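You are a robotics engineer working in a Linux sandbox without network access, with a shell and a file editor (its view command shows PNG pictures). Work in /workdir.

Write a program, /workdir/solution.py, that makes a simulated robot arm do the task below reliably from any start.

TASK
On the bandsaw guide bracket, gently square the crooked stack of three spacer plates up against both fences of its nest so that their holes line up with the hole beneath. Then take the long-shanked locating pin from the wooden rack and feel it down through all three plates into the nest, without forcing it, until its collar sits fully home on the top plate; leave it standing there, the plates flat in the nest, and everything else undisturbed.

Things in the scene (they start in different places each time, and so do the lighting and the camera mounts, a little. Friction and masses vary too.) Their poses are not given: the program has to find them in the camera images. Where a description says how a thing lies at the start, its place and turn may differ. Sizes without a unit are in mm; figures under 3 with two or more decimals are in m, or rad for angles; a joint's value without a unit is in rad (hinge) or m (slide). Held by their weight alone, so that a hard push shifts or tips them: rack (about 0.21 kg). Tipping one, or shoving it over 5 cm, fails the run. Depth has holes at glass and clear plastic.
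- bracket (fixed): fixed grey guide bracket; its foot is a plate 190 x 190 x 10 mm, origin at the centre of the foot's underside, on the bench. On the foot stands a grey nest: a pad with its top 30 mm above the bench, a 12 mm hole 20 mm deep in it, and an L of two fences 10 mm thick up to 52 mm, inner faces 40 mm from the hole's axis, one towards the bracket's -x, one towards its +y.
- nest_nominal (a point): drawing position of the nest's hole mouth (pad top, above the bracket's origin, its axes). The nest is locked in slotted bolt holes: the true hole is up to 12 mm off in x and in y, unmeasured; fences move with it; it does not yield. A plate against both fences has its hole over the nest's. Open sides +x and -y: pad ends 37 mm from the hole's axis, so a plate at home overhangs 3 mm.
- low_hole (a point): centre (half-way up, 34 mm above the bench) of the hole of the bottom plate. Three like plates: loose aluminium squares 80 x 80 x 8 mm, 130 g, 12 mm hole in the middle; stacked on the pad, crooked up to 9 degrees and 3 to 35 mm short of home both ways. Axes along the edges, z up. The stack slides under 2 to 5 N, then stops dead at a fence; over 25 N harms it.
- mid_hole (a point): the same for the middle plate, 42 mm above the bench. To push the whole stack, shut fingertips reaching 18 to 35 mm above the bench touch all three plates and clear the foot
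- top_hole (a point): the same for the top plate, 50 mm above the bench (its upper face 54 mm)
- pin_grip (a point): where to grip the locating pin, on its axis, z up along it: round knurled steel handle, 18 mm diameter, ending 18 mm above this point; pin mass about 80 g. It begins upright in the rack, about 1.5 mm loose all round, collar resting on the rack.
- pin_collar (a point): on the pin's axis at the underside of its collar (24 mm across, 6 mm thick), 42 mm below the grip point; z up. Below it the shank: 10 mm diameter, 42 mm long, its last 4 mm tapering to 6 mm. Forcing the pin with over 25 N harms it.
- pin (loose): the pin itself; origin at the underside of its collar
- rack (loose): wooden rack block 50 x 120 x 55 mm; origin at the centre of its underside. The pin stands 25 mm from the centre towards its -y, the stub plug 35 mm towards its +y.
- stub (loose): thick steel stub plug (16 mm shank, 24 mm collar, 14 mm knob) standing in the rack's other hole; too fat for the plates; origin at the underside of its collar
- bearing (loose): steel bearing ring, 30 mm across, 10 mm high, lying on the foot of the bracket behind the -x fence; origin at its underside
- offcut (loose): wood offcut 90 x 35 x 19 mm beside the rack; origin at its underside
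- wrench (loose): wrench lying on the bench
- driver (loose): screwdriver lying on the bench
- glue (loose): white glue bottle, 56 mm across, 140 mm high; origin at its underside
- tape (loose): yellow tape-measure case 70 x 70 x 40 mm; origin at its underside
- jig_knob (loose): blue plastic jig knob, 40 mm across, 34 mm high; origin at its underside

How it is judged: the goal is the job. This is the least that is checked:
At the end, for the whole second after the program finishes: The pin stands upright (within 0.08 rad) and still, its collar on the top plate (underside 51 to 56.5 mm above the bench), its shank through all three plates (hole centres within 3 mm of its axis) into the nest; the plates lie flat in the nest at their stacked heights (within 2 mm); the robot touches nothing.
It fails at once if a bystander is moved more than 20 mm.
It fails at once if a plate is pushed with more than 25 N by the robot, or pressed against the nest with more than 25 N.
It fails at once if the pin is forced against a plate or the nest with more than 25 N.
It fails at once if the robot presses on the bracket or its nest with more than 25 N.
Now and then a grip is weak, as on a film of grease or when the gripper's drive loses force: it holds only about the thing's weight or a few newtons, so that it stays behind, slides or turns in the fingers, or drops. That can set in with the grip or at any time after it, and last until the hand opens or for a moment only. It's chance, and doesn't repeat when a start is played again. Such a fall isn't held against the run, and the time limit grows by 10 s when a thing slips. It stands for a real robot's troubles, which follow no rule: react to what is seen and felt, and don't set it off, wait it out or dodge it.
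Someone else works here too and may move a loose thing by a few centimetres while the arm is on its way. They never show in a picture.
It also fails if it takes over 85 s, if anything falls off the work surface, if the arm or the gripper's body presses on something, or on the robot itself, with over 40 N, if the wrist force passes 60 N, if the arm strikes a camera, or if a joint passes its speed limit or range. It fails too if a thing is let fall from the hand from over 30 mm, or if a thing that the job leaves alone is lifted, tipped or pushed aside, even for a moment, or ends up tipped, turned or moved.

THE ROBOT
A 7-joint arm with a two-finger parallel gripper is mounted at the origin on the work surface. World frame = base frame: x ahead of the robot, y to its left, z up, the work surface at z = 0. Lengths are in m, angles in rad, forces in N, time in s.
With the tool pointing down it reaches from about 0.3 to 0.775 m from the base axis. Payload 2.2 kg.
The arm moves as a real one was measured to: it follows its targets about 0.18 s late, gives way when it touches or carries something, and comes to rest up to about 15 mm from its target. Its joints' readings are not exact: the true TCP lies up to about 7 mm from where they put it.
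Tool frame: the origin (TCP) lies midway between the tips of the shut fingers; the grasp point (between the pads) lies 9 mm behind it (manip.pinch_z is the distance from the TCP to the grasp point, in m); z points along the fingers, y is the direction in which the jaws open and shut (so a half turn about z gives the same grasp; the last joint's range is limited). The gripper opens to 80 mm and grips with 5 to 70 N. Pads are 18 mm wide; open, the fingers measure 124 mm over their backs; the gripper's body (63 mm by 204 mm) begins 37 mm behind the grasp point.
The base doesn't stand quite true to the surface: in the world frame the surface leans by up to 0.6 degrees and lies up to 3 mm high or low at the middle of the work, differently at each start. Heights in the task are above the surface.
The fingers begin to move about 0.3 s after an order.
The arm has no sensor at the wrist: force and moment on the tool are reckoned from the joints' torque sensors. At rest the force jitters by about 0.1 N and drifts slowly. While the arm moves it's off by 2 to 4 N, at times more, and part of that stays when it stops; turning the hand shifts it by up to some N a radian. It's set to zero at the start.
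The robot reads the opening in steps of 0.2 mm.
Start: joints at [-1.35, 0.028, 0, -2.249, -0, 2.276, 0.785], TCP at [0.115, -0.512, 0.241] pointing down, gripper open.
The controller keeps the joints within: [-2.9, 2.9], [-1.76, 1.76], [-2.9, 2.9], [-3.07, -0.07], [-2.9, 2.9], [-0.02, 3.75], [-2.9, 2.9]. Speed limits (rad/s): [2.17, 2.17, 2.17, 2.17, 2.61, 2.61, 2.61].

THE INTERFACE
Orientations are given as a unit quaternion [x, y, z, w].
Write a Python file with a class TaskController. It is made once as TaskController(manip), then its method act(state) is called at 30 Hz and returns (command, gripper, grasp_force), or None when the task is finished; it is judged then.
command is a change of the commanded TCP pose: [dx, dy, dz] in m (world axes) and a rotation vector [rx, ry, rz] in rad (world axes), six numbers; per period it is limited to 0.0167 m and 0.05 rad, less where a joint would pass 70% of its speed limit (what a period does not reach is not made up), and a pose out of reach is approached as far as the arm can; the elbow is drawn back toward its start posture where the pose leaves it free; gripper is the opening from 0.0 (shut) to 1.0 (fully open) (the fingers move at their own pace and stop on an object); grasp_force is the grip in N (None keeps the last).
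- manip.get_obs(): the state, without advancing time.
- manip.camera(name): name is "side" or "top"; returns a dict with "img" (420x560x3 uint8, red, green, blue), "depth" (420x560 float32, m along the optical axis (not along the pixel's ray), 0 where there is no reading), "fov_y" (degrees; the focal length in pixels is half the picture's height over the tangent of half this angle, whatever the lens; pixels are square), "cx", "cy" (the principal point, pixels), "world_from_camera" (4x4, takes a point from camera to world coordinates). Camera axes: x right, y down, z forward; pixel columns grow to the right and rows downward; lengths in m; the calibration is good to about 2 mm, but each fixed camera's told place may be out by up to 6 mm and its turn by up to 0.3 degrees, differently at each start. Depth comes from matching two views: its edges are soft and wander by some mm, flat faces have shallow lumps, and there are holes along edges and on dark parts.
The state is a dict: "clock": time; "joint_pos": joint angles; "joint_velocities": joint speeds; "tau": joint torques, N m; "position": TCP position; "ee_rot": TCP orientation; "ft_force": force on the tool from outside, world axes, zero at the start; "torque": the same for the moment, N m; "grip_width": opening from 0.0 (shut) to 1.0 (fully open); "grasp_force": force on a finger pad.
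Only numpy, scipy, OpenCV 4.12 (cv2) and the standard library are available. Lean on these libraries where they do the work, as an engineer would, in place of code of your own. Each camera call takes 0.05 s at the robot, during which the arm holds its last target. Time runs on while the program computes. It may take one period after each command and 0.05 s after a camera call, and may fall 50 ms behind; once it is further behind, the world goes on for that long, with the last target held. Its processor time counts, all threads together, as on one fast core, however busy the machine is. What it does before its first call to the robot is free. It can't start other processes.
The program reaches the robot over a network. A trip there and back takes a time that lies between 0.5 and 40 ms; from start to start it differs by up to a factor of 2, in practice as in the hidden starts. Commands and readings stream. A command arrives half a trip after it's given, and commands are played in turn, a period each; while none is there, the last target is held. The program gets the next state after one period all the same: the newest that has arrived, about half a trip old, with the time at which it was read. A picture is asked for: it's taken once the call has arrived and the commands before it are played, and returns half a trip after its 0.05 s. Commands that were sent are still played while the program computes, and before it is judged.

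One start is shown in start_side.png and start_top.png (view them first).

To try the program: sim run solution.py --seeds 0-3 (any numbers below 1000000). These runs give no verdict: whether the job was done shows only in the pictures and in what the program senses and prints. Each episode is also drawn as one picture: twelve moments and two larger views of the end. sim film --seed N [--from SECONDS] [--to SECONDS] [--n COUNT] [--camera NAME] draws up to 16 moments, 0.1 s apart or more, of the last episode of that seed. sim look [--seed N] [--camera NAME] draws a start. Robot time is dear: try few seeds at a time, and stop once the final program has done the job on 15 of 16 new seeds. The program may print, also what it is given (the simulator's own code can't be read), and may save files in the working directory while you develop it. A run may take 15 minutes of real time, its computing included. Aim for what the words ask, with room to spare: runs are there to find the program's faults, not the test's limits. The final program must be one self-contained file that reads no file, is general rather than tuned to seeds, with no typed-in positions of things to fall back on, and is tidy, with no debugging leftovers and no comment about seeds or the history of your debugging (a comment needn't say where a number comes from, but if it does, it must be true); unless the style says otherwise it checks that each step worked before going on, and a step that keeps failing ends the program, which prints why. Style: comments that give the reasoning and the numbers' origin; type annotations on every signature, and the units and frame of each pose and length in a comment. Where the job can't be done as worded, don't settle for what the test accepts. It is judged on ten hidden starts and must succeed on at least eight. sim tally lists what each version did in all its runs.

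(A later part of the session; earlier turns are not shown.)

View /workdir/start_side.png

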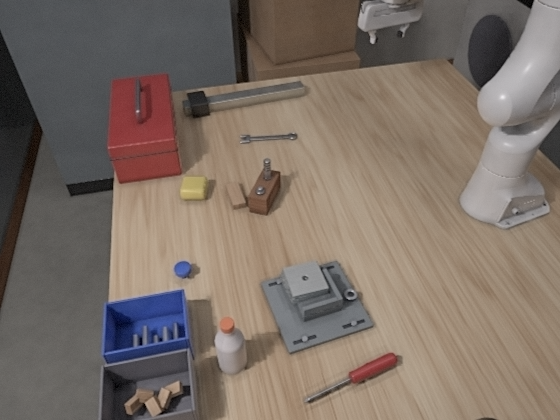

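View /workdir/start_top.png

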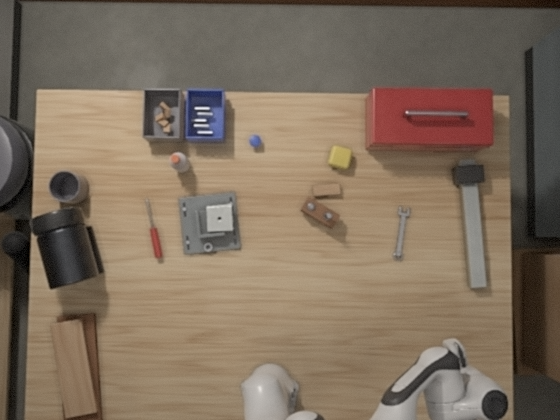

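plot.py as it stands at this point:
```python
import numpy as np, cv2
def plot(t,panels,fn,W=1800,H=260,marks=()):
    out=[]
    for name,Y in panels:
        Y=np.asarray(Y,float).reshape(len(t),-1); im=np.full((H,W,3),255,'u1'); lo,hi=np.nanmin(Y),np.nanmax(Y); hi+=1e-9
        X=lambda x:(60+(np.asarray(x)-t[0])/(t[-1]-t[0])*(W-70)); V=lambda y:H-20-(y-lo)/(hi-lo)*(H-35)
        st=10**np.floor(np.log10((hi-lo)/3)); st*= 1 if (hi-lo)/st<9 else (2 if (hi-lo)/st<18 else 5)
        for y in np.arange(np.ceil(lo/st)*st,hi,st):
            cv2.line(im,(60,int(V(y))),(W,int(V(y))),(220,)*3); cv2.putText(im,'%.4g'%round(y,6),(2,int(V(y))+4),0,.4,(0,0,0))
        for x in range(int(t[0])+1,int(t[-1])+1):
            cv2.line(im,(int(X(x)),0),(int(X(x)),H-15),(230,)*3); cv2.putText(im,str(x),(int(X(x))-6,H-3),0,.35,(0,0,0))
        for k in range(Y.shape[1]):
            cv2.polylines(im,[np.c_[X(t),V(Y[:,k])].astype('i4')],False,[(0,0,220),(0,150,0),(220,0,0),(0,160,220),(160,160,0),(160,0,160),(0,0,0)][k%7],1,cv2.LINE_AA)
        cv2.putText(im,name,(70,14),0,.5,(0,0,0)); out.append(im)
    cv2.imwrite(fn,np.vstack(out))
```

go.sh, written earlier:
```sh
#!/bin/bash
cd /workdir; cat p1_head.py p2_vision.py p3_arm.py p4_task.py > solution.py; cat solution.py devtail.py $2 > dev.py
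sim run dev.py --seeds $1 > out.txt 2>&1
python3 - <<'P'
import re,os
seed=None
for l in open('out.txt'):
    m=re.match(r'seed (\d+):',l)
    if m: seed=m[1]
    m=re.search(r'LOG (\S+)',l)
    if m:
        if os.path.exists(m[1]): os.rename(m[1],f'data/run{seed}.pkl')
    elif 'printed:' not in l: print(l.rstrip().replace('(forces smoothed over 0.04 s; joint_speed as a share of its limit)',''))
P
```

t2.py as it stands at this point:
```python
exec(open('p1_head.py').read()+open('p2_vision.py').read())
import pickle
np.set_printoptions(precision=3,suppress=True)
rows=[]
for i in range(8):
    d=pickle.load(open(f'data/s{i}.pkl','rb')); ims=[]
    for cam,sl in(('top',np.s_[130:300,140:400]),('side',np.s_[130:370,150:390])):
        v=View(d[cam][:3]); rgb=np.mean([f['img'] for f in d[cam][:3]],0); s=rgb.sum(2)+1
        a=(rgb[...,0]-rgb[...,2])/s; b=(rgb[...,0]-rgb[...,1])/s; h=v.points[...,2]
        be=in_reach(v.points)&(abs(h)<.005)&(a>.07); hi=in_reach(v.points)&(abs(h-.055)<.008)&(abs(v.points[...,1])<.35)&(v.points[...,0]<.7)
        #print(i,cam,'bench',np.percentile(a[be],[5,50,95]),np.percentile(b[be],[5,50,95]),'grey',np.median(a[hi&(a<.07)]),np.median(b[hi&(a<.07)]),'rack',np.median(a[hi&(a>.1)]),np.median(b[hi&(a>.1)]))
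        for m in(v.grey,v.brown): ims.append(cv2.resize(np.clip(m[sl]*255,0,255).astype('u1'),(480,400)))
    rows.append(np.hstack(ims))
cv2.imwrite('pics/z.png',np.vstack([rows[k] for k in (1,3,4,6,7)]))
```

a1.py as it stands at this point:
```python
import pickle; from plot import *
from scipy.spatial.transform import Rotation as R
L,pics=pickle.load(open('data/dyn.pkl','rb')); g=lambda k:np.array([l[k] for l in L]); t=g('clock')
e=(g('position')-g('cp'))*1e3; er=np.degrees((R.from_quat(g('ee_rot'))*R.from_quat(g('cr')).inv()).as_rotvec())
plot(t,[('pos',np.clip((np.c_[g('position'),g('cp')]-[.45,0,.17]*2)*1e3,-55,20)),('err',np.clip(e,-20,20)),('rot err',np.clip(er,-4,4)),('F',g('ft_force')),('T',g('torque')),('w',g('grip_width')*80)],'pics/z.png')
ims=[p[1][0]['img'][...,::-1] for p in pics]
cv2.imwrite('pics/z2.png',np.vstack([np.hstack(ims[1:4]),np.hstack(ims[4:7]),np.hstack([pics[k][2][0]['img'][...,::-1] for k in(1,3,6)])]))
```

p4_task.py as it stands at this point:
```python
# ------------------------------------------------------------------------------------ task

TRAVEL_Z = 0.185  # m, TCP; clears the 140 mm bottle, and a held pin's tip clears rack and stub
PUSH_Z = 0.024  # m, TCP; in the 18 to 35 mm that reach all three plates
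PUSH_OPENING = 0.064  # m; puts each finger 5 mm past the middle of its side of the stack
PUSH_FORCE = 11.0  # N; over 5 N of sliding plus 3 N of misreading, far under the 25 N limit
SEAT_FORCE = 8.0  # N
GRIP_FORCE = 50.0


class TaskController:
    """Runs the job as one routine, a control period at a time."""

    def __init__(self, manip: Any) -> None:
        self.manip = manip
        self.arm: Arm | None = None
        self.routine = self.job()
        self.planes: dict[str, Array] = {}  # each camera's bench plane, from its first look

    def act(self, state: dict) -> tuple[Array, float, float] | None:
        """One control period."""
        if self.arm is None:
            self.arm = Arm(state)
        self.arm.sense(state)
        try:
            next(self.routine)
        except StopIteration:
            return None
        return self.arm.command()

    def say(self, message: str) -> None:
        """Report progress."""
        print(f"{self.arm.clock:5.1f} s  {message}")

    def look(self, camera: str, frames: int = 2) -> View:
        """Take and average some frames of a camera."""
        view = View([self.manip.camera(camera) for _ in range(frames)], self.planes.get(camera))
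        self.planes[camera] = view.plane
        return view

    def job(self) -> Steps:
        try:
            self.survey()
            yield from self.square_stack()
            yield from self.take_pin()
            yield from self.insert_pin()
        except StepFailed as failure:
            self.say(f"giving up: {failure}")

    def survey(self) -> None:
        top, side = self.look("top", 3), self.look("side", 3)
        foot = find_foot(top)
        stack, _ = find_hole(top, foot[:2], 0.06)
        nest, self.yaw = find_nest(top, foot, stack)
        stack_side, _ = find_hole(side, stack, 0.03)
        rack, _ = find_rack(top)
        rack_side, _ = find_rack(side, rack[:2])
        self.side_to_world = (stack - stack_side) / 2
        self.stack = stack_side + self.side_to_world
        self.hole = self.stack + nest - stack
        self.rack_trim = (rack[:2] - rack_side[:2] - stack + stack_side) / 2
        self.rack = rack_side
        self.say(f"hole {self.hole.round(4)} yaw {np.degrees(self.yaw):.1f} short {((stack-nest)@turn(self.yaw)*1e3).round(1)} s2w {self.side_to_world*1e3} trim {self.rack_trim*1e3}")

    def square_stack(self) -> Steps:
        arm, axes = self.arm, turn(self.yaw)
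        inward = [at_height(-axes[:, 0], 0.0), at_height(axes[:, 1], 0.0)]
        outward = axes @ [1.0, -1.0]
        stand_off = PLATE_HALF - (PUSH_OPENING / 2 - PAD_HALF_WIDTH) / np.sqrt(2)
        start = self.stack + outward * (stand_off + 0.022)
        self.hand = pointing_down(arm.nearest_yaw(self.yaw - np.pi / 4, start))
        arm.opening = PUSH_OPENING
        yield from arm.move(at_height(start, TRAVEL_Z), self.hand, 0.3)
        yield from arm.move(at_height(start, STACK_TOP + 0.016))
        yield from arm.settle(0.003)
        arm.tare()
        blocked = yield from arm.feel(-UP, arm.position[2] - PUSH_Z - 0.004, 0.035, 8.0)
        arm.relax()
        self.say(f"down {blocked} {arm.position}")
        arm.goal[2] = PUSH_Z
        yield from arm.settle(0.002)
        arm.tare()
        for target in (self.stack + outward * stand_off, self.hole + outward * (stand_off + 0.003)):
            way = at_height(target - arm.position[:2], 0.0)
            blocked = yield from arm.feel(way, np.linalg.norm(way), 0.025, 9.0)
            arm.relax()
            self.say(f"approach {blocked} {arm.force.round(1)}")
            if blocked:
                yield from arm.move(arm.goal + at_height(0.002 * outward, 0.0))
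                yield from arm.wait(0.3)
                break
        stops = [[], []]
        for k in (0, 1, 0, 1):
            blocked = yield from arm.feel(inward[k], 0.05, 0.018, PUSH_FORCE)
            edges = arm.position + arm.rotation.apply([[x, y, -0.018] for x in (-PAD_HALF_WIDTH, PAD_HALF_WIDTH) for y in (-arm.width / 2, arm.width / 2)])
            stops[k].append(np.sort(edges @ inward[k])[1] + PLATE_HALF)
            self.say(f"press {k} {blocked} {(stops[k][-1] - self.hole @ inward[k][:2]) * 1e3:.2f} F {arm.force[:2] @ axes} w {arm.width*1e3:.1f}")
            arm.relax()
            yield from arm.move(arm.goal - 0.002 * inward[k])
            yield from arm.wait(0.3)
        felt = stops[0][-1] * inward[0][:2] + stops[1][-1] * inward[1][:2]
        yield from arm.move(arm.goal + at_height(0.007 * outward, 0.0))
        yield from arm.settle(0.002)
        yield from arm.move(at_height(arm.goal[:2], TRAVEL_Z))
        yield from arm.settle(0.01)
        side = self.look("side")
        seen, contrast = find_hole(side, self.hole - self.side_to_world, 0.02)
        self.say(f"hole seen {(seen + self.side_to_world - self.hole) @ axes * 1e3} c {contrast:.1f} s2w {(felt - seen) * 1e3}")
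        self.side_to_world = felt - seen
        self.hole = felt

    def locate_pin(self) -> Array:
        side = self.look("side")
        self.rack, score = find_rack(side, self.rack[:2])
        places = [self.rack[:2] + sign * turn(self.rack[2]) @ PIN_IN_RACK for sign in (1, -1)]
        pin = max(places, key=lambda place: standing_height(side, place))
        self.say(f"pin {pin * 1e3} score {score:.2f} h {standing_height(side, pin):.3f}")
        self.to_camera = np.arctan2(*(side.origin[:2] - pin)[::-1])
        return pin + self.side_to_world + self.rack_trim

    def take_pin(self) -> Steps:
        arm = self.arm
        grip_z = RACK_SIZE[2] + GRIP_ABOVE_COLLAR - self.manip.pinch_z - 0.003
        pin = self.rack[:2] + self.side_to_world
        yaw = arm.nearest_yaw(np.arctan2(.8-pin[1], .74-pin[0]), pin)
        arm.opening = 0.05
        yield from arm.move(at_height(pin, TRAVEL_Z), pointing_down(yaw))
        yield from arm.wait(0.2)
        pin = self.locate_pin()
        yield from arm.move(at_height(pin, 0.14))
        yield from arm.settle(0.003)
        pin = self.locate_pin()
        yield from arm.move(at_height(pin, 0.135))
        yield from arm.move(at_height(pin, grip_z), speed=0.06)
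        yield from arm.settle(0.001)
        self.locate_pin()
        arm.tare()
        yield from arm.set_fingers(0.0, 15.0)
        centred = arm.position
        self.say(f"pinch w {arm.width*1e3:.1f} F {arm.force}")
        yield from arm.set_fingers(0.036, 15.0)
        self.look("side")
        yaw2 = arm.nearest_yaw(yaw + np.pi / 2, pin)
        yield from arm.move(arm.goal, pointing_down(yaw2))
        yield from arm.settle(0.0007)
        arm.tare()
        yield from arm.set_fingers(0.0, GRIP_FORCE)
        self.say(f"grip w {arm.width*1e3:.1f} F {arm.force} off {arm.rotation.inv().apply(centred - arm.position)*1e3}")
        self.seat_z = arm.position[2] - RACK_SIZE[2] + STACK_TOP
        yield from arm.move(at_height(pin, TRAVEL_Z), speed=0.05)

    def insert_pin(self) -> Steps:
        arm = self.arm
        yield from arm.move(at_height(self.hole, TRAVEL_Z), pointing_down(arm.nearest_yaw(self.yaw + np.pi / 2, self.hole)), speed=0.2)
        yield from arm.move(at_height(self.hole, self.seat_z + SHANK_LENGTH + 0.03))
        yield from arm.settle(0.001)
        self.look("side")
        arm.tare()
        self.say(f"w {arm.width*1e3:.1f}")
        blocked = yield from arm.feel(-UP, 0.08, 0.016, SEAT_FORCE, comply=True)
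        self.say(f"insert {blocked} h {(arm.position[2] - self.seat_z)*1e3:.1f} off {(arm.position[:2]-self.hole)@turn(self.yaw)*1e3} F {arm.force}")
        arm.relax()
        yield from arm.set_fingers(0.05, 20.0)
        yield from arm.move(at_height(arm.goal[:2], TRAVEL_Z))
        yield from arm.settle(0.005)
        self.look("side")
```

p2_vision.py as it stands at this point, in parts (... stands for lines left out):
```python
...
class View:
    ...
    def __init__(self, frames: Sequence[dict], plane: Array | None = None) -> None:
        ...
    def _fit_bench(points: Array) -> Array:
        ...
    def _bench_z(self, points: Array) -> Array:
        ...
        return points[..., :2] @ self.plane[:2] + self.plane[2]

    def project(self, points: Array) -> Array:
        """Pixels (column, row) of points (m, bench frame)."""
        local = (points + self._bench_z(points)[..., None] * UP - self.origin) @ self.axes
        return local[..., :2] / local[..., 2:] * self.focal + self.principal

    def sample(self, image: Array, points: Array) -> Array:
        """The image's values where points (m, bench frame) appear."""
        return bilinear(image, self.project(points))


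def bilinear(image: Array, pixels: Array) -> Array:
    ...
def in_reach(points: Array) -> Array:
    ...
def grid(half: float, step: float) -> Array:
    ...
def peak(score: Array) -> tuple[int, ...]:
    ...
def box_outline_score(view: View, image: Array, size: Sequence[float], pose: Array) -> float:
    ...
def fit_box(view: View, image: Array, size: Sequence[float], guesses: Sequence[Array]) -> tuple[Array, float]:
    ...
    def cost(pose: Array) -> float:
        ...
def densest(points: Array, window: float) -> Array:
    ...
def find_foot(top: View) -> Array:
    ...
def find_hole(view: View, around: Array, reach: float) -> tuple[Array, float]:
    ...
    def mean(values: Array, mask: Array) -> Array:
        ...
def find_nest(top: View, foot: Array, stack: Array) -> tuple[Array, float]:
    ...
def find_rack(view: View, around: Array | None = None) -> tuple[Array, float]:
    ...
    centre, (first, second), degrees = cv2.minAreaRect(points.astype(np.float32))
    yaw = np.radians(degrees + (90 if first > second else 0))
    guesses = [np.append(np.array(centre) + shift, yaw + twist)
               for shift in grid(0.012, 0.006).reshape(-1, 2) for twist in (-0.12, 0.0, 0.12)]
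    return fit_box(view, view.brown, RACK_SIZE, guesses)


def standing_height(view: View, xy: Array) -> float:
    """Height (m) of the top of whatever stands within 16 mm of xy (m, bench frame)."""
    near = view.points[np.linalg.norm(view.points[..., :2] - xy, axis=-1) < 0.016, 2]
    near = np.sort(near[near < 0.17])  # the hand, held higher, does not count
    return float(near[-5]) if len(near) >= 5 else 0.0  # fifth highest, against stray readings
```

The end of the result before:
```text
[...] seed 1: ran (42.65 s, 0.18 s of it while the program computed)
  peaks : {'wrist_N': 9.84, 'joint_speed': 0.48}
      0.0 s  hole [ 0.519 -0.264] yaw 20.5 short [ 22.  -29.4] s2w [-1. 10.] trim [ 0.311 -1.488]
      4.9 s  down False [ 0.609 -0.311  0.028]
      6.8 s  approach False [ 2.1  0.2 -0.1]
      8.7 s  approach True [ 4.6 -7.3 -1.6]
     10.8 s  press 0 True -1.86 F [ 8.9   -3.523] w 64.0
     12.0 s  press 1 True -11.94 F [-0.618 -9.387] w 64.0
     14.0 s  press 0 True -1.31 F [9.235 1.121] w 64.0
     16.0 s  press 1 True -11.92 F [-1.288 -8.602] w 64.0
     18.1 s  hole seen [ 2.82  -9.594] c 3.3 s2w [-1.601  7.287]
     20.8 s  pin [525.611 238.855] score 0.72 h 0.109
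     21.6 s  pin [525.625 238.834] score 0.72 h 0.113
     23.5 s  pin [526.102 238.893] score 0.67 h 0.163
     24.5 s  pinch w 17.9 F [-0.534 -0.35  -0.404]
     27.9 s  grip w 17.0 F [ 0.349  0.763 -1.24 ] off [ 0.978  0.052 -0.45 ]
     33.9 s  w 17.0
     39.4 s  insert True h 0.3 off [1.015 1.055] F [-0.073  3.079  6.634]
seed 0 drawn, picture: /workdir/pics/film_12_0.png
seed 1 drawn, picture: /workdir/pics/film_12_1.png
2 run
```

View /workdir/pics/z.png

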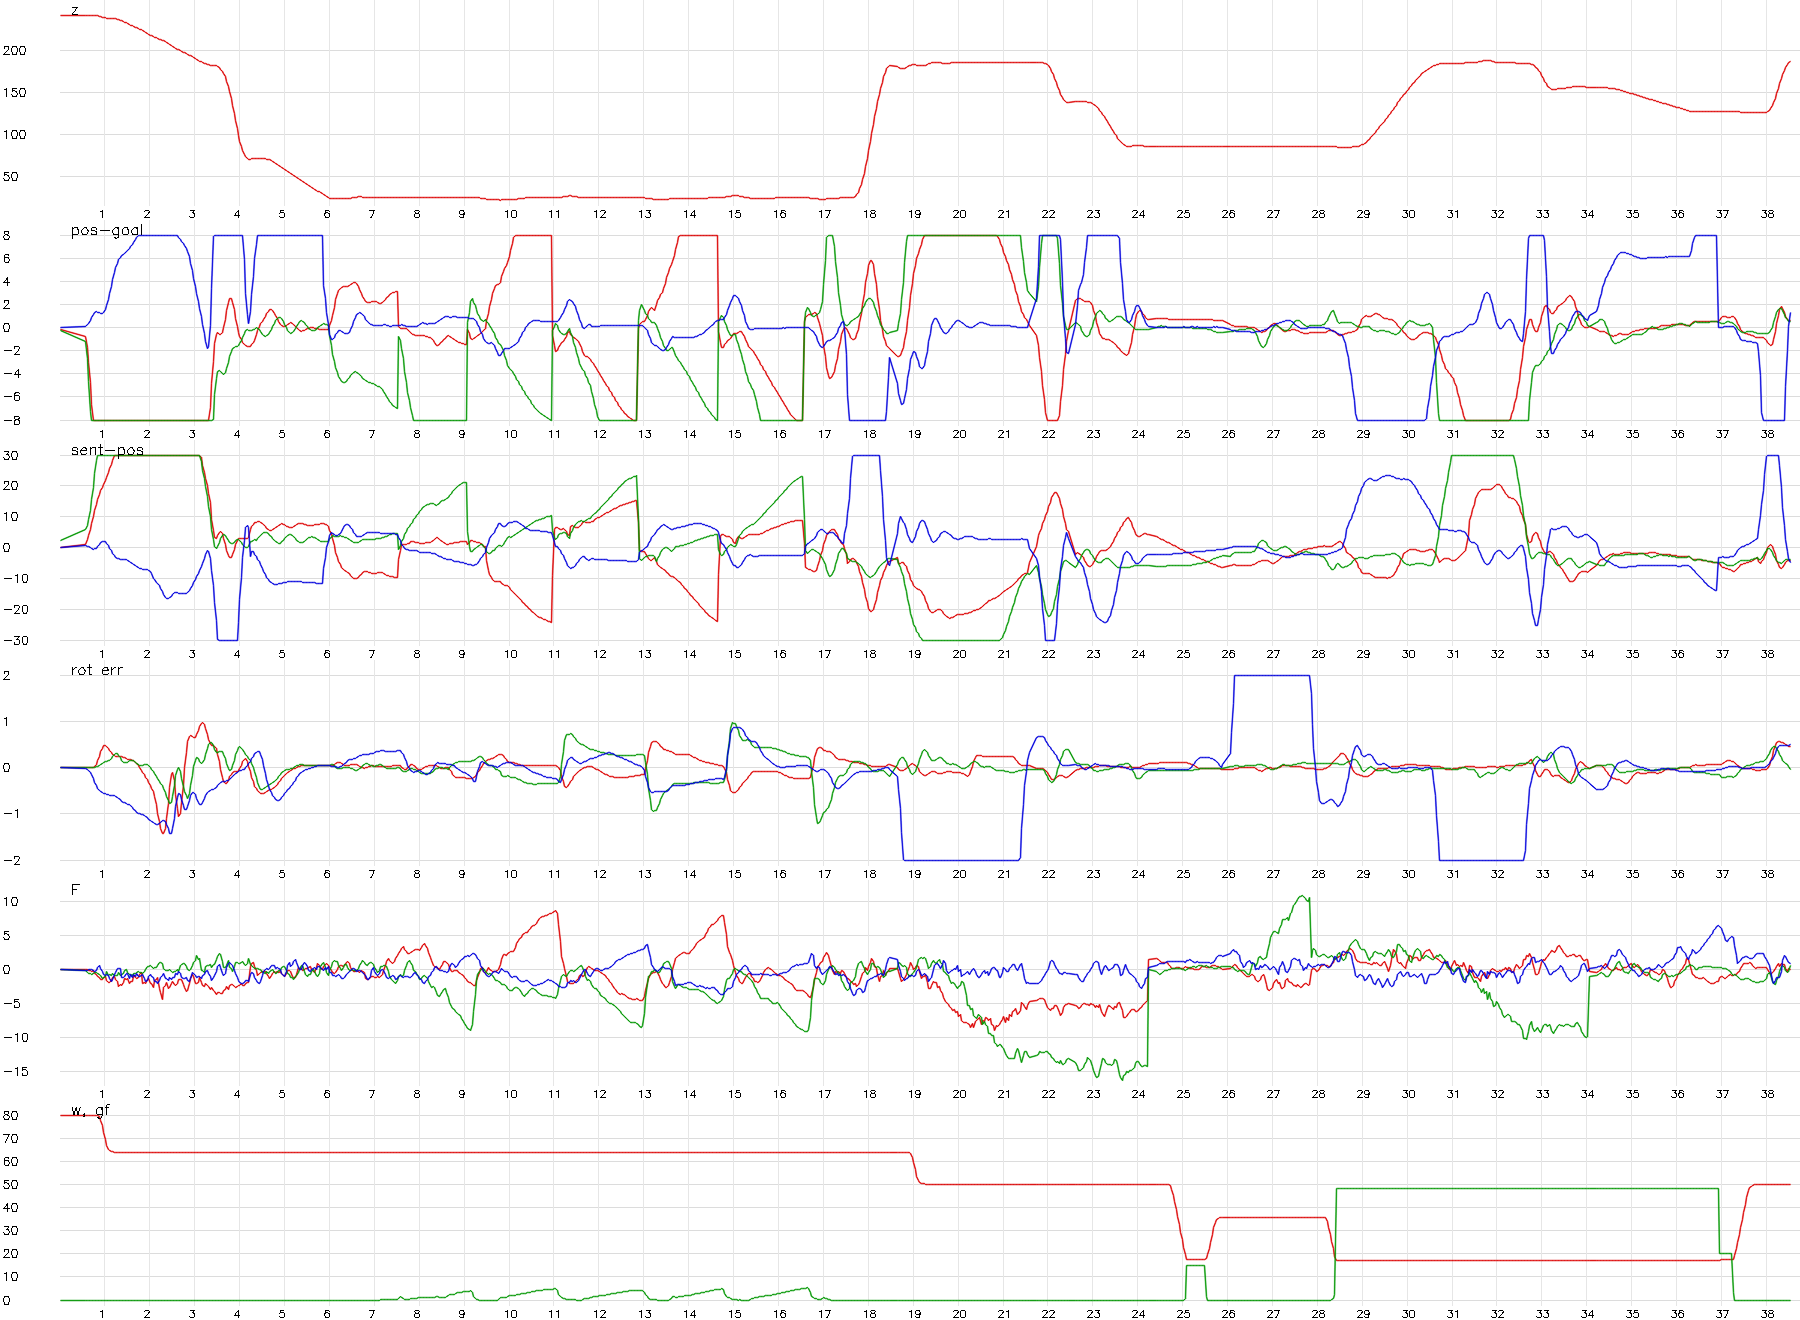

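```bash
cd /workdir; cat > crops.py <<'E'
exec(open('p1_head.py').read()+open('p2_vision.py').read())
import pickle,sys
def looks(seed):
    L,P=pickle.load(open(f'data/run{seed}.pkl','rb')); G={}
    for k,n,f in P: G.setdefault((k,n),[]).append(f)
    return L,[(L[min(k,len(L)-1)],n,f) for (k,n),f in G.items()]
if __name__=='__main__':
  rows=[]
  for seed in sys.argv[1:]:
    L,G=looks(seed); ims=[]
    for st,n,f in G[2:]:
        v=View(f,np.zeros(3)); p=st['position'].copy(); p[2]=.085; u,w=v.project(p)
        im=cv2.getRectSubPix(np.mean([x['img'] for x in f],0).astype('u1')[...,::-1].copy(),(90,100),(u,w)); im=cv2.resize(im,None,fx=3,fy=3,interpolation=cv2.INTER_CUBIC)
        cv2.putText(im,f"{seed} {st['clock']:.1f}",(3,14),0,.5,(0,255,255)); ims.append(im)
    while len(ims)%7: ims.append(ims[0]*0)
    rows+=[np.hstack(ims[k:k+7]) for k in range(0,len(ims),7)]
  cv2.imwrite('pics/z.png',np.vstack(rows))
E
python3 crops.py 0 1
```

View /workdir/pics/z.png

```bash
cd /workdir; sim film --seed 0 --from 35.5 --to 38.5 --n 6 --camera side
```

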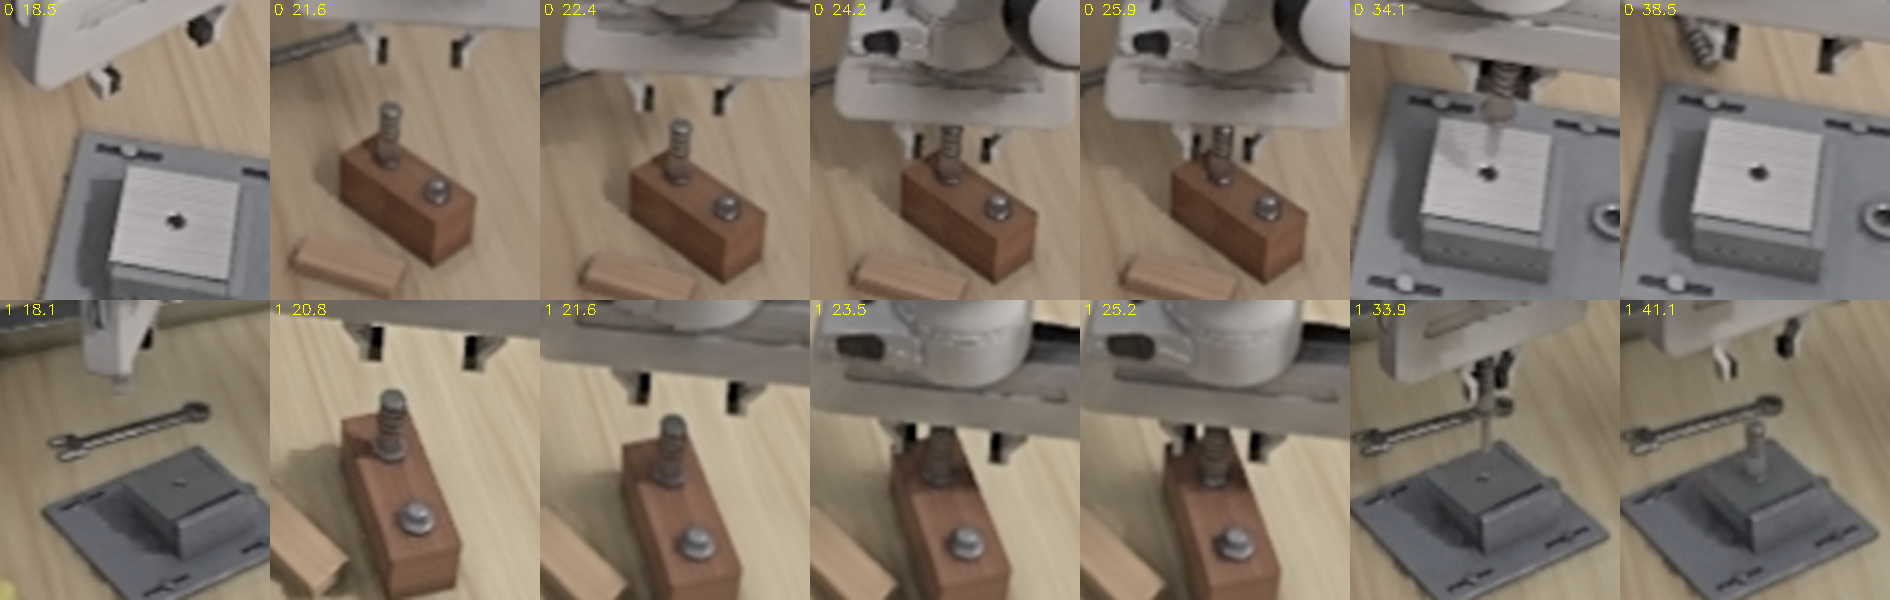

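```text
picture: /workdir/pics/part_0_0.png
```

```bash
cd /workdir; cat > exp1.py <<'E'

_B2=TaskController
class TaskController(_B2):
    def insert_pin(self):
        arm=self.arm; ax=turn(self.yaw); z=self.seat_z+.010
        P=lambda x,y,zz:at_height(self.hole+ax@[x,y],zz)
        yield from arm.move(P(.057,0,TRAVEL_Z), pointing_down(arm.nearest_yaw(self.yaw + np.pi / 2, self.hole)), speed=0.2)
        yield from arm.move(P(.057,0,z),speed=.08); yield from arm.settle(.001); arm.tare()
        yield from arm.feel(at_height(-ax[:,0],0),.025,.012,6.5)
        tip=lambda:((arm.position+arm.rotation.apply([0,0,.043]))[:2]-self.hole)@ax
        ex=tip()[0]-.045; arm.relax()
        yield from arm.move(P(.057,0,z)); yield from arm.move(P(.057,-.057,z)); yield from arm.move(P(0,-.057,z)); yield from arm.settle(.001); arm.tare()
        yield from arm.feel(at_height(ax[:,1],0),.025,.012,6.5)
        ey=tip()[1]+.045; arm.relax()
        self.say(f'SHANK err {ex*1e3:.2f} {ey*1e3:.2f} pred {-arm.goal_rot.apply(self.inhand*[1,0,0])[:2]@ax*1e3}')
        yield from arm.move(P(0,-.057,z)); yield from arm.move(P(0,-.057,TRAVEL_Z-.02))
        self.hole=self.hole+ax@[ex,ey]
        yield from super().insert_pin()
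E
python3 - <<'E'
s=open('p4_task.py').read()
s=s.replace("        self.seat_z = arm","        self.inhand=arm.rotation.inv().apply(centred - arm.position)\n        self.seat_z = arm")
s=s.replace("""        arm.relax()
        yield from arm.set_fingers(0.05, 20.0)""","""        arm.relax()
        if arm.position[2] - self.seat_z > .036: return
        yield from arm.set_fingers(0.05, 20.0)""")
open('p4_task.py','w').write(s)
E
./go.sh 0,2,3,5 exp1.py | grep -v -e approach -e down
```

```text
seed 0: ran (52.68 s, 0.14 s of it while the program computed)
  peaks : {'wrist_N': 11.23, 'joint_speed': 0.64}
      0.0 s  hole [0.542 0.263] yaw -22.5 short [  8.7 -20.5] s2w [3.5 1.5] trim [-0.146 -0.617]
     11.0 s  press 0 True -2.67 F [ 9.376 -0.557] w 64.0
     12.9 s  press 1 True -5.27 F [-0.922 -9.154] w 64.0
     14.7 s  press 0 True -2.88 F [ 8.887 -1.621] w 64.0
     16.6 s  press 1 True -5.18 F [ 0.461 -9.619] w 64.0
     18.5 s  hole seen [ 1.371 -5.926] c 10.2 s2w [5.175 1.61 ]
     21.6 s  pin [ 476.465 -140.277] score 0.66 h 0.107
     22.4 s  pin [ 476.505 -140.31 ] score 0.66 h 0.105
     24.2 s  pin [450.896 -97.326] score 0.65 h 0.167
     25.2 s  pinch w 17.5 F [0.222 0.36  1.302]
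     28.6 s  grip w 17.2 F [2.191 1.527 2.616] off [ 1.423  0.055 -0.678]
     41.2 s  SHANK err -0.08 -1.96 pred [ 0.    -1.423]
     44.3 s  w 17.2
     49.5 s  insert True h 2.5 off [ 0.307 -0.127] F [-1.4   -1.621  6.564]
seed 2: ran (50.08 s, 0.17 s of it while the program computed)
  peaks : {'wrist_N': 11.93, 'joint_speed': 0.48}
      0.0 s  hole [0.577 0.171] yaw -18.6 short [ 30.9 -21.3] s2w [ 0. -1.] trim [-1.829 -0.812]
     11.0 s  press 0 True -4.48 F [8.445 0.589] w 64.0
     12.7 s  press 1 True -7.62 F [-0.22  -8.847] w 64.0
     14.2 s  press 0 True -4.60 F [7.782 2.566] w 64.0
     15.9 s  press 1 True -7.60 F [-3.135 -7.19 ] w 64.0
     17.9 s  hole seen [ 9.498 -3.127] c 8.3 s2w [-6.073 -3.673]
     19.4 s  pin [ 579.055 -175.418] score 0.59 h 0.103
     20.9 s  pin [ 579.031 -175.32 ] score 0.60 h 0.106
     22.8 s  pin [ 578.702 -175.691] score 0.57 h 0.133
     23.8 s  pinch w 17.5 F [-1.064  0.275  1.638]
     27.3 s  grip w 17.0 F [-0.72  -0.282  0.617] off [ 0.832 -0.416 -0.37 ]
     38.5 s  SHANK err -0.19 -2.10 pred [ 0.    -0.832]
     41.6 s  w 17.0
     46.9 s  insert True h 2.3 off [0.297 0.085] F [ 0.801 -0.559  6.536]
seed 3: ran (50.02 s, 0.2 s of it while the program computed)
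  peaks : {'wrist_N': 11.79, 'joint_speed': 0.47}
      0.0 s  hole [ 0.381 -0.197] yaw 3.7 short [ 22.9 -15.9] s2w [2.5 2. ] trim [-1.472 -3.66 ]
      8.5 s  press 0 True -2.09 F [8.306 0.965] w 64.0
     10.3 s  press 1 True 2.26 F [ 1.836 -8.731] w 64.0
     11.9 s  press 0 True -2.11 F [ 7.746 -0.779] w 64.0
     13.8 s  press 1 True 2.46 F [-1.094 -9.303] w 64.0
     15.8 s  hole seen [ 2.93  -1.191] c 5.4 s2w [1.448 5.594]
     18.5 s  pin [607.64 170.76] score 0.35 h 0.111
     19.3 s  pin [607.376 170.639] score 0.36 h 0.160
     21.2 s  pin [607.046 171.196] score 0.35 h 0.157
     22.2 s  pinch w 18.2 F [ 0.401 -0.603  1.241]
     25.6 s  grip w 17.0 F [ 0.581 -0.366  0.619] off [-1.167 -0.449 -0.521]
     38.5 s  SHANK err -1.08 3.83 pred [0.    1.167]
     41.1 s  w 17.0
     46.7 s  insert True h -4.3 off [ 0.561 -0.628] F [-0.342 -0.139  6.839]
seed 5: ran (52.04 s, 0.18 s of it while the program computed)
  peaks : {'wrist_N': 10.22, 'joint_speed': 0.47}
      0.0 s  hole [ 0.607 -0.039] yaw -10.2 short [32.5 -8.9] s2w [-1.   0.5] trim [1.81 0.28]
     10.4 s  press 0 True -8.66 F [9.257 1.093] w 64.0
     12.4 s  press 1 True -2.57 F [-2.728 -9.119] w 64.0
     14.4 s  press 0 True -8.55 F [9.181 0.648] w 64.0
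     16.4 s  press 1 True -2.69 F [-2.108 -9.094] w 64.0
     18.3 s  hole seen [ 5.274 -1.087] c 9.2 s2w [ 1.943 -1.654]
     21.1 s  pin [520.526 190.511] score 0.36 h 0.108
     21.9 s  pin [520.666 189.983] score 0.35 h 0.109
     24.0 s  pin [520.95  190.868] score 0.35 h 0.162
     25.0 s  pinch w 17.5 F [-0.339 -0.337 -0.511]
     28.3 s  grip w 17.0 F [ 1.131  0.764 -0.735] off [-0.446 -0.019 -0.232]
     40.3 s  SHANK err -0.82 -1.85 pred [0.    0.446]
     43.1 s  w 17.0
     48.8 s  insert True h -1.6 off [ 0.626 -0.042] F [ 0.65  -1.478  6.679]
seed 0 drawn, picture: /workdir/pics/film_16_0.png
seed 2 drawn, picture: /workdir/pics/film_16_2.png
seed 3 drawn, picture: /workdir/pics/film_16_3.png
seed 5 drawn, picture: /workdir/pics/film_16_5.png
4 run
```

```bash
cd /workdir; cat > t3.py <<'E'
from crops import *
np.set_printoptions(precision=2,suppress=True)
rows=[]
for seed in (0,1,2,3,5):
    L,G=looks(seed); pl=View(G[1][2]).plane; ims=[]; rack=find_rack(View(G[1][2]),find_rack(View(G[0][2]))[0][:2])[0]
    for st,n,f in G[3:7]:
        v=View(f,pl); Rm=Rotation.from_quat(st['ee_rot']); p=st['position']; w=st['grip_width']*.08
        yy,zz=np.meshgrid(np.arange(-45,45,.25)*1e-3,np.arange(-35,45,.25)*1e-3)
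        pts=p+Rm.apply(np.stack([0*yy,yy,zz],-1).reshape(-1,3)).reshape(yy.shape+(3,))
        px=v.project(pts).astype('f4'); im=cv2.remap(np.mean([x['img'] for x in f],0).astype('u1')[...,::-1].copy(),px[...,0],px[...,1],cv2.INTER_CUBIC)
        r=find_rack(v,rack[:2])[0]; pin=min([r[:2]+s*turn(r[2])@PIN_IN_RACK for s in(1,-1)],key=lambda q:np.linalg.norm(q-p[:2]))
        o=Rm.inv().apply(at_height(pin,0)-p)[1]*1e3
        cv2.line(im,(int(180+4*o),290),(int(180+4*o),320),(0,255,0))
        cv2.putText(im,f"{seed} {st['clock']:.1f} w{w*1e3:.0f} {o:.1f} {np.degrees(r[2]):.1f}",(3,14),0,.5,(0,255,255)); ims.append(im)
    rows.append(np.hstack(ims))
cv2.imwrite('pics/z.png',np.vstack(rows))
E
python3 t3.py
```

View /workdir/pics/z.png

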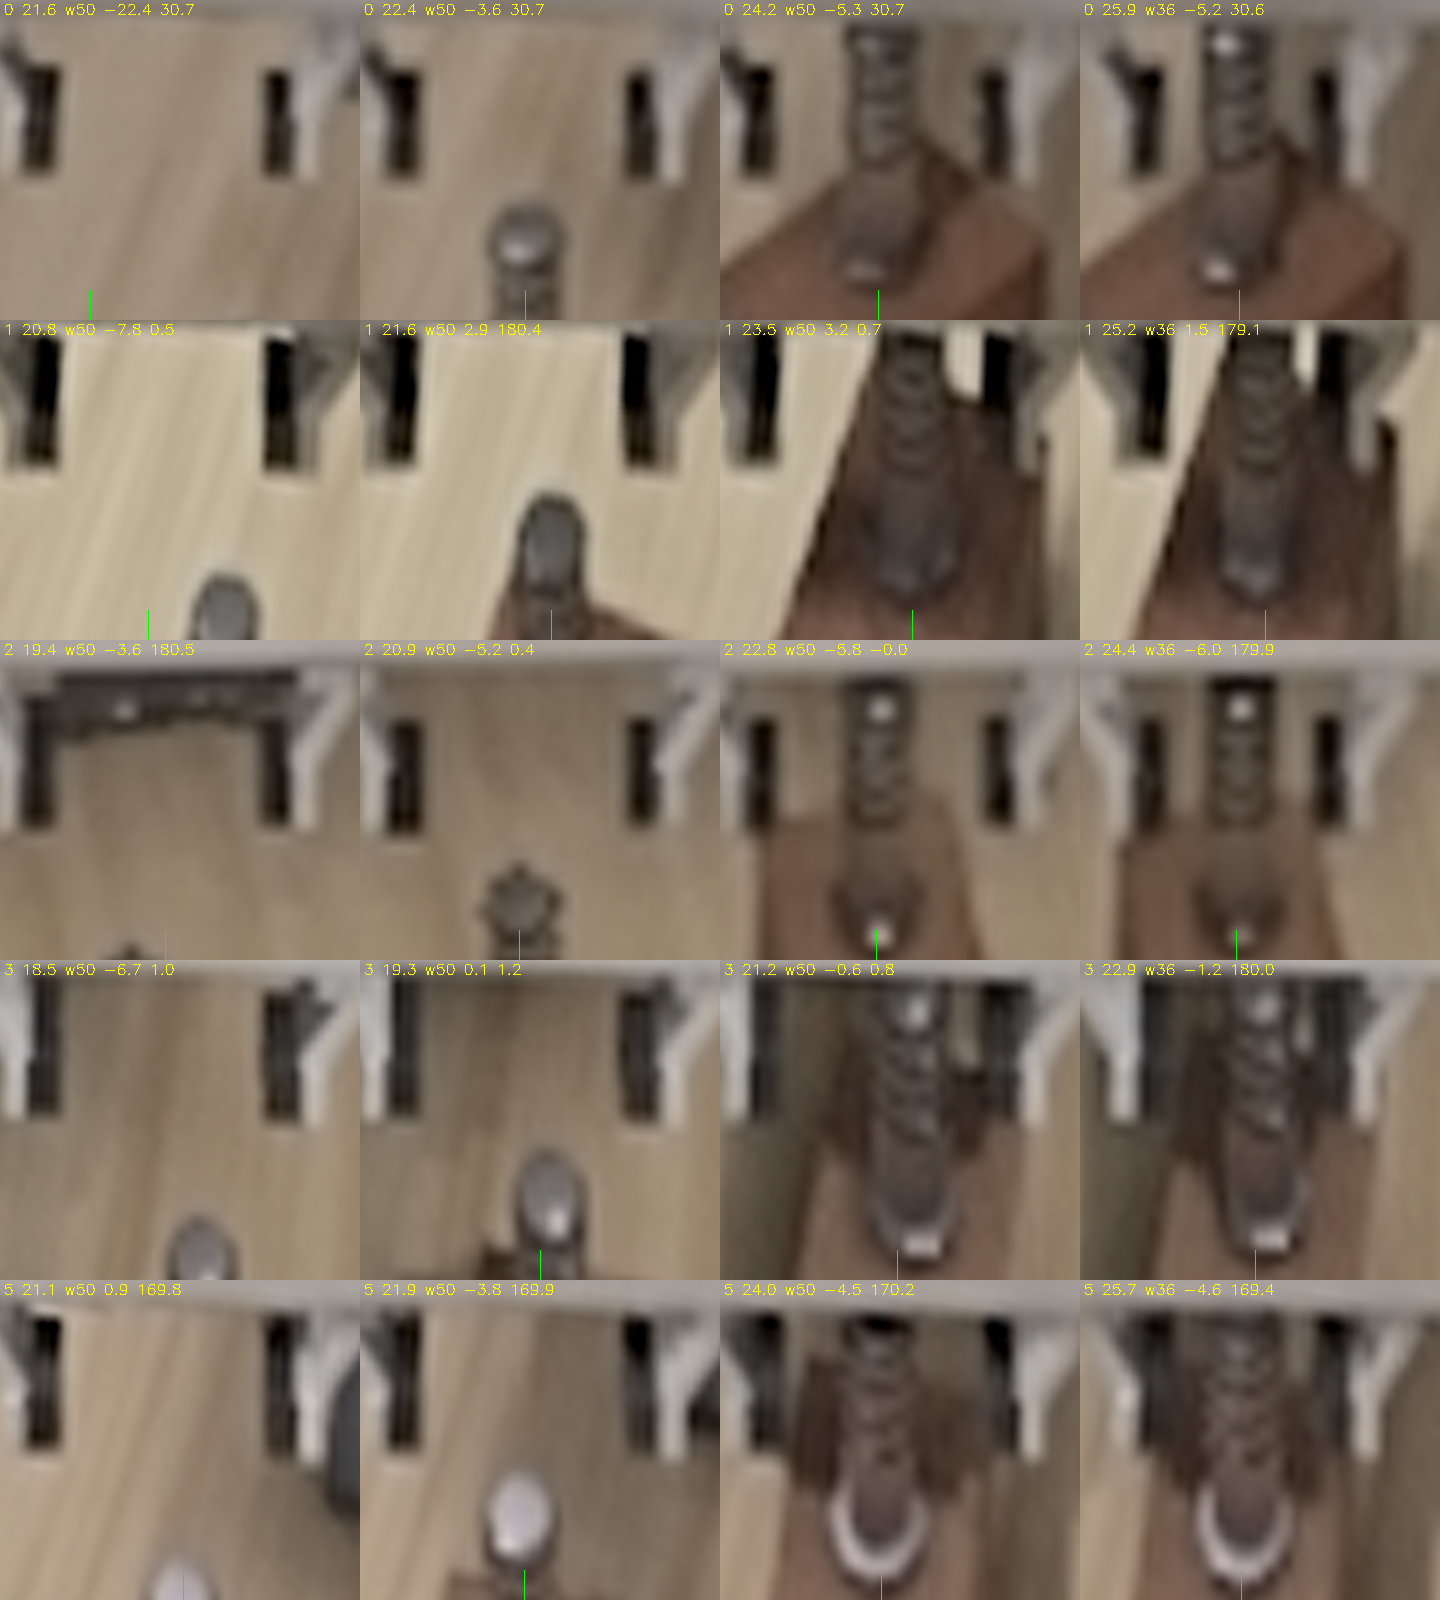

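```bash
cd /workdir; python3 - <<'E'
s=open('p2_vision.py').read()
s=s[:s.index("def standing_height")]+'''def upright_slice(view: View, base: Array, across: Array, offsets: Array, heights: Array) -> Array:
    """Log brightness [height, offset] in an upright plane through base (xy, m, bench frame).

    across is the plane's horizontal unit vector; offsets along it and heights are in m.
    """
    line = base + offsets[:, None] * across
    return np.log(view.sample(view.brightness, np.array([at_height(line, height) for height in heights])))


def pads_offset(view: View, tcp: Array, across: Array, opening: float) -> tuple[float, float]:
    """How far (m) along across the open pads' midpoint appears from tcp (m, bench), and contrast.

    The jaws must lie along across, square to the line of sight. The pads are black, so each
    inner face shows as a step down in brightness, half the opening (m) from the midpoint.
    """
    offsets = np.arange(-0.016, 0.016, 0.0002)
    heights = tcp[2] + np.arange(0.0, 0.011, 0.002)  # the middle of the pads
    steps = []
    for side in (-1, 1):
        gap, pad = (upright_slice(view, tcp[:2], across, offsets + side * (opening / 2 + depth), heights)
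                    for depth in (-0.002, 0.002))
        steps.append((gap - pad).mean(axis=0))
    contrast = np.minimum(*steps)
    best = np.argmax(contrast + np.mean(steps, axis=0))
    return float(offsets[best]), float(contrast[best])


def handle_offset(view: View, pin: Array, across: Array, collar: float) -> tuple[float, float]:
    """How far (m) along across the upright pin's handle appears from pin (xy, m, bench), and contrast.

    collar is the height (m) of the collar's underside. Looks for two edges a handle apart.
    """
    offsets = np.arange(-0.006, 0.006, 0.0002)
    heights = collar + np.arange(0.024, HANDLE_TOP, 0.002)  # higher than the collar's rim appears
    edges = []
    for side in (-1, 1):
        outer, inner = (upright_slice(view, pin, across, offsets + side * (HANDLE_RADIUS + depth), heights)
                        for depth in (0.0015, -0.0025))
        # Smoothing along the pin evens out the knurl; the background may be lighter or darker.
        edges.append(np.abs(ndimage.uniform_filter1d(outer - inner, 5, axis=0)).mean(axis=0))
    contrast = np.minimum(*edges)
    best = np.argmax(contrast + np.mean(edges, axis=0))
    return float(offsets[best]), float(contrast[best])


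def standing_top(view: View, xy: Array, base: float) -> float:
    """Height (m) up to which something stands on the spot xy (m, bench frame), from base (m) up.

    Climbs the upright line through xy until the side camera sees past it. The outline is
    used, since the depth of a thing as thin as the pin is blurred into its background.
    """
    heights = np.arange(base + 0.024, base + 0.115, 0.001)
    across = view.across(xy)
    lines = np.array([[at_height(xy + offset * across, h) for h in heights] for offset in (-0.004, 0.0, 0.004)])
    seen = view.sample(np.nan_to_num(view.points[..., 2], nan=np.inf).clip(max=0.2), lines).max(axis=0)
    past = seen < (heights + base) / 2 - 0.012
    return float(heights[np.argmax(past)] if past.any() else heights[-1])


'''
s=s.replace('''    def sample(self''','''    def across(self, xy: Array) -> Array:
        """Horizontal unit vector (bench frame) square to the line of sight to xy (m)."""
        sight = self.origin[:2] - xy
        return np.array([-sight[1], sight[0]]) / np.linalg.norm(sight)

    def sample(self''')
open('p2_vision.py','w').write(s)
E
cat > t3.py <<'E'
from crops import *
from plot import plot
np.set_printoptions(precision=2,suppress=True)
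rows=[];pan=[];hs=np.arange(.06,.17,.001)
for seed in (0,1,2,3,5):
    L,G=looks(seed); pl=View(G[1][2]).plane; ims=[]; top=View(G[0][2]); rack=find_rack(View(G[1][2]),find_rack(top)[0][:2])[0]
    for st,n,f in G[3:5]:
        v=View(f,pl); p=st['position']; w=st['grip_width']*.08
        r=find_rack(v,rack[:2])[0]; c=[r[:2]+s*turn(r[2])@PIN_IN_RACK for s in(1,-1)]; hh=[standing_top(v,q,.055) for q in c]; pin=c[np.argmax(hh)]
        a=v.across(pin); print(seed,np.array(hh)*1e3,np.array(pads_offset(v,p,a,w))*[1e3,1],np.array(handle_offset(v,pin,a,.055))*[1e3,1],a@Rotation.from_quat(st['ee_rot']).apply([0,1,0])[:2])
    v0=View(G[2][2],pl); foot=find_foot(top); S=find_hole(top,foot[:2],.06)[0]; H=find_hole(v0,find_nest(top,foot,S)[0],.03)[0]
    v2=View(G[-1][2],pl); print('  final',standing_top(v2,H,.054),'empty',standing_top(v0,H,.054))
    pan.append((str(seed),np.c_[[np.nan_to_num(vv.sample(vv.points[...,2],np.array([at_height(q,h) for h in hs])),nan=.15) for vv,q in((v,pin),(v2,H),(v0,H))]].T*1e3))
plot(hs*100,pan,'pics/z.png',W=900,H=200)
E
python3 t3.py
```

View /workdir/pics/z.png

```text
0 [126.  86.] [4.8  0.83] [-0.4   0.35] -0.9999908956826581
0 [123.  86.] [4.4  0.93] [-0.8   0.34] -0.9999427046647684
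  final 0.12500000000000006 empty 0.081
1 [125.  79.] [5.2  1.24] [0.6  0.35] -0.9998224368354719
1 [ 81. 131.] [5.   1.05] [0.2  0.45] -0.9998435183628205
  final 0.11500000000000003 empty 0.078
2 [ 88. 128.] [-6.2   0.58] [1.8  0.45] 0.9998842087217747
2 [130.  88.] [-3.6   0.88] [1.8  0.45] 0.9998927097552962
  final 0.12400000000000004 empty 0.078
3 [127.  86.] [4.6 0.8] [-2.6   0.31] -0.9986637761227743
3 [124.  86.] [5.2  0.68] [-2.8   0.31] -0.9986771771788466
  final 0.11400000000000003 empty 0.081
5 [ 85. 127.] [4.6 0.8] [1.   0.22] -0.9997665396200648
5 [ 80. 130.] [4.8  0.37] [2.2  0.18] -0.9996297557707523
  final 0.12200000000000004 empty 0.08
```

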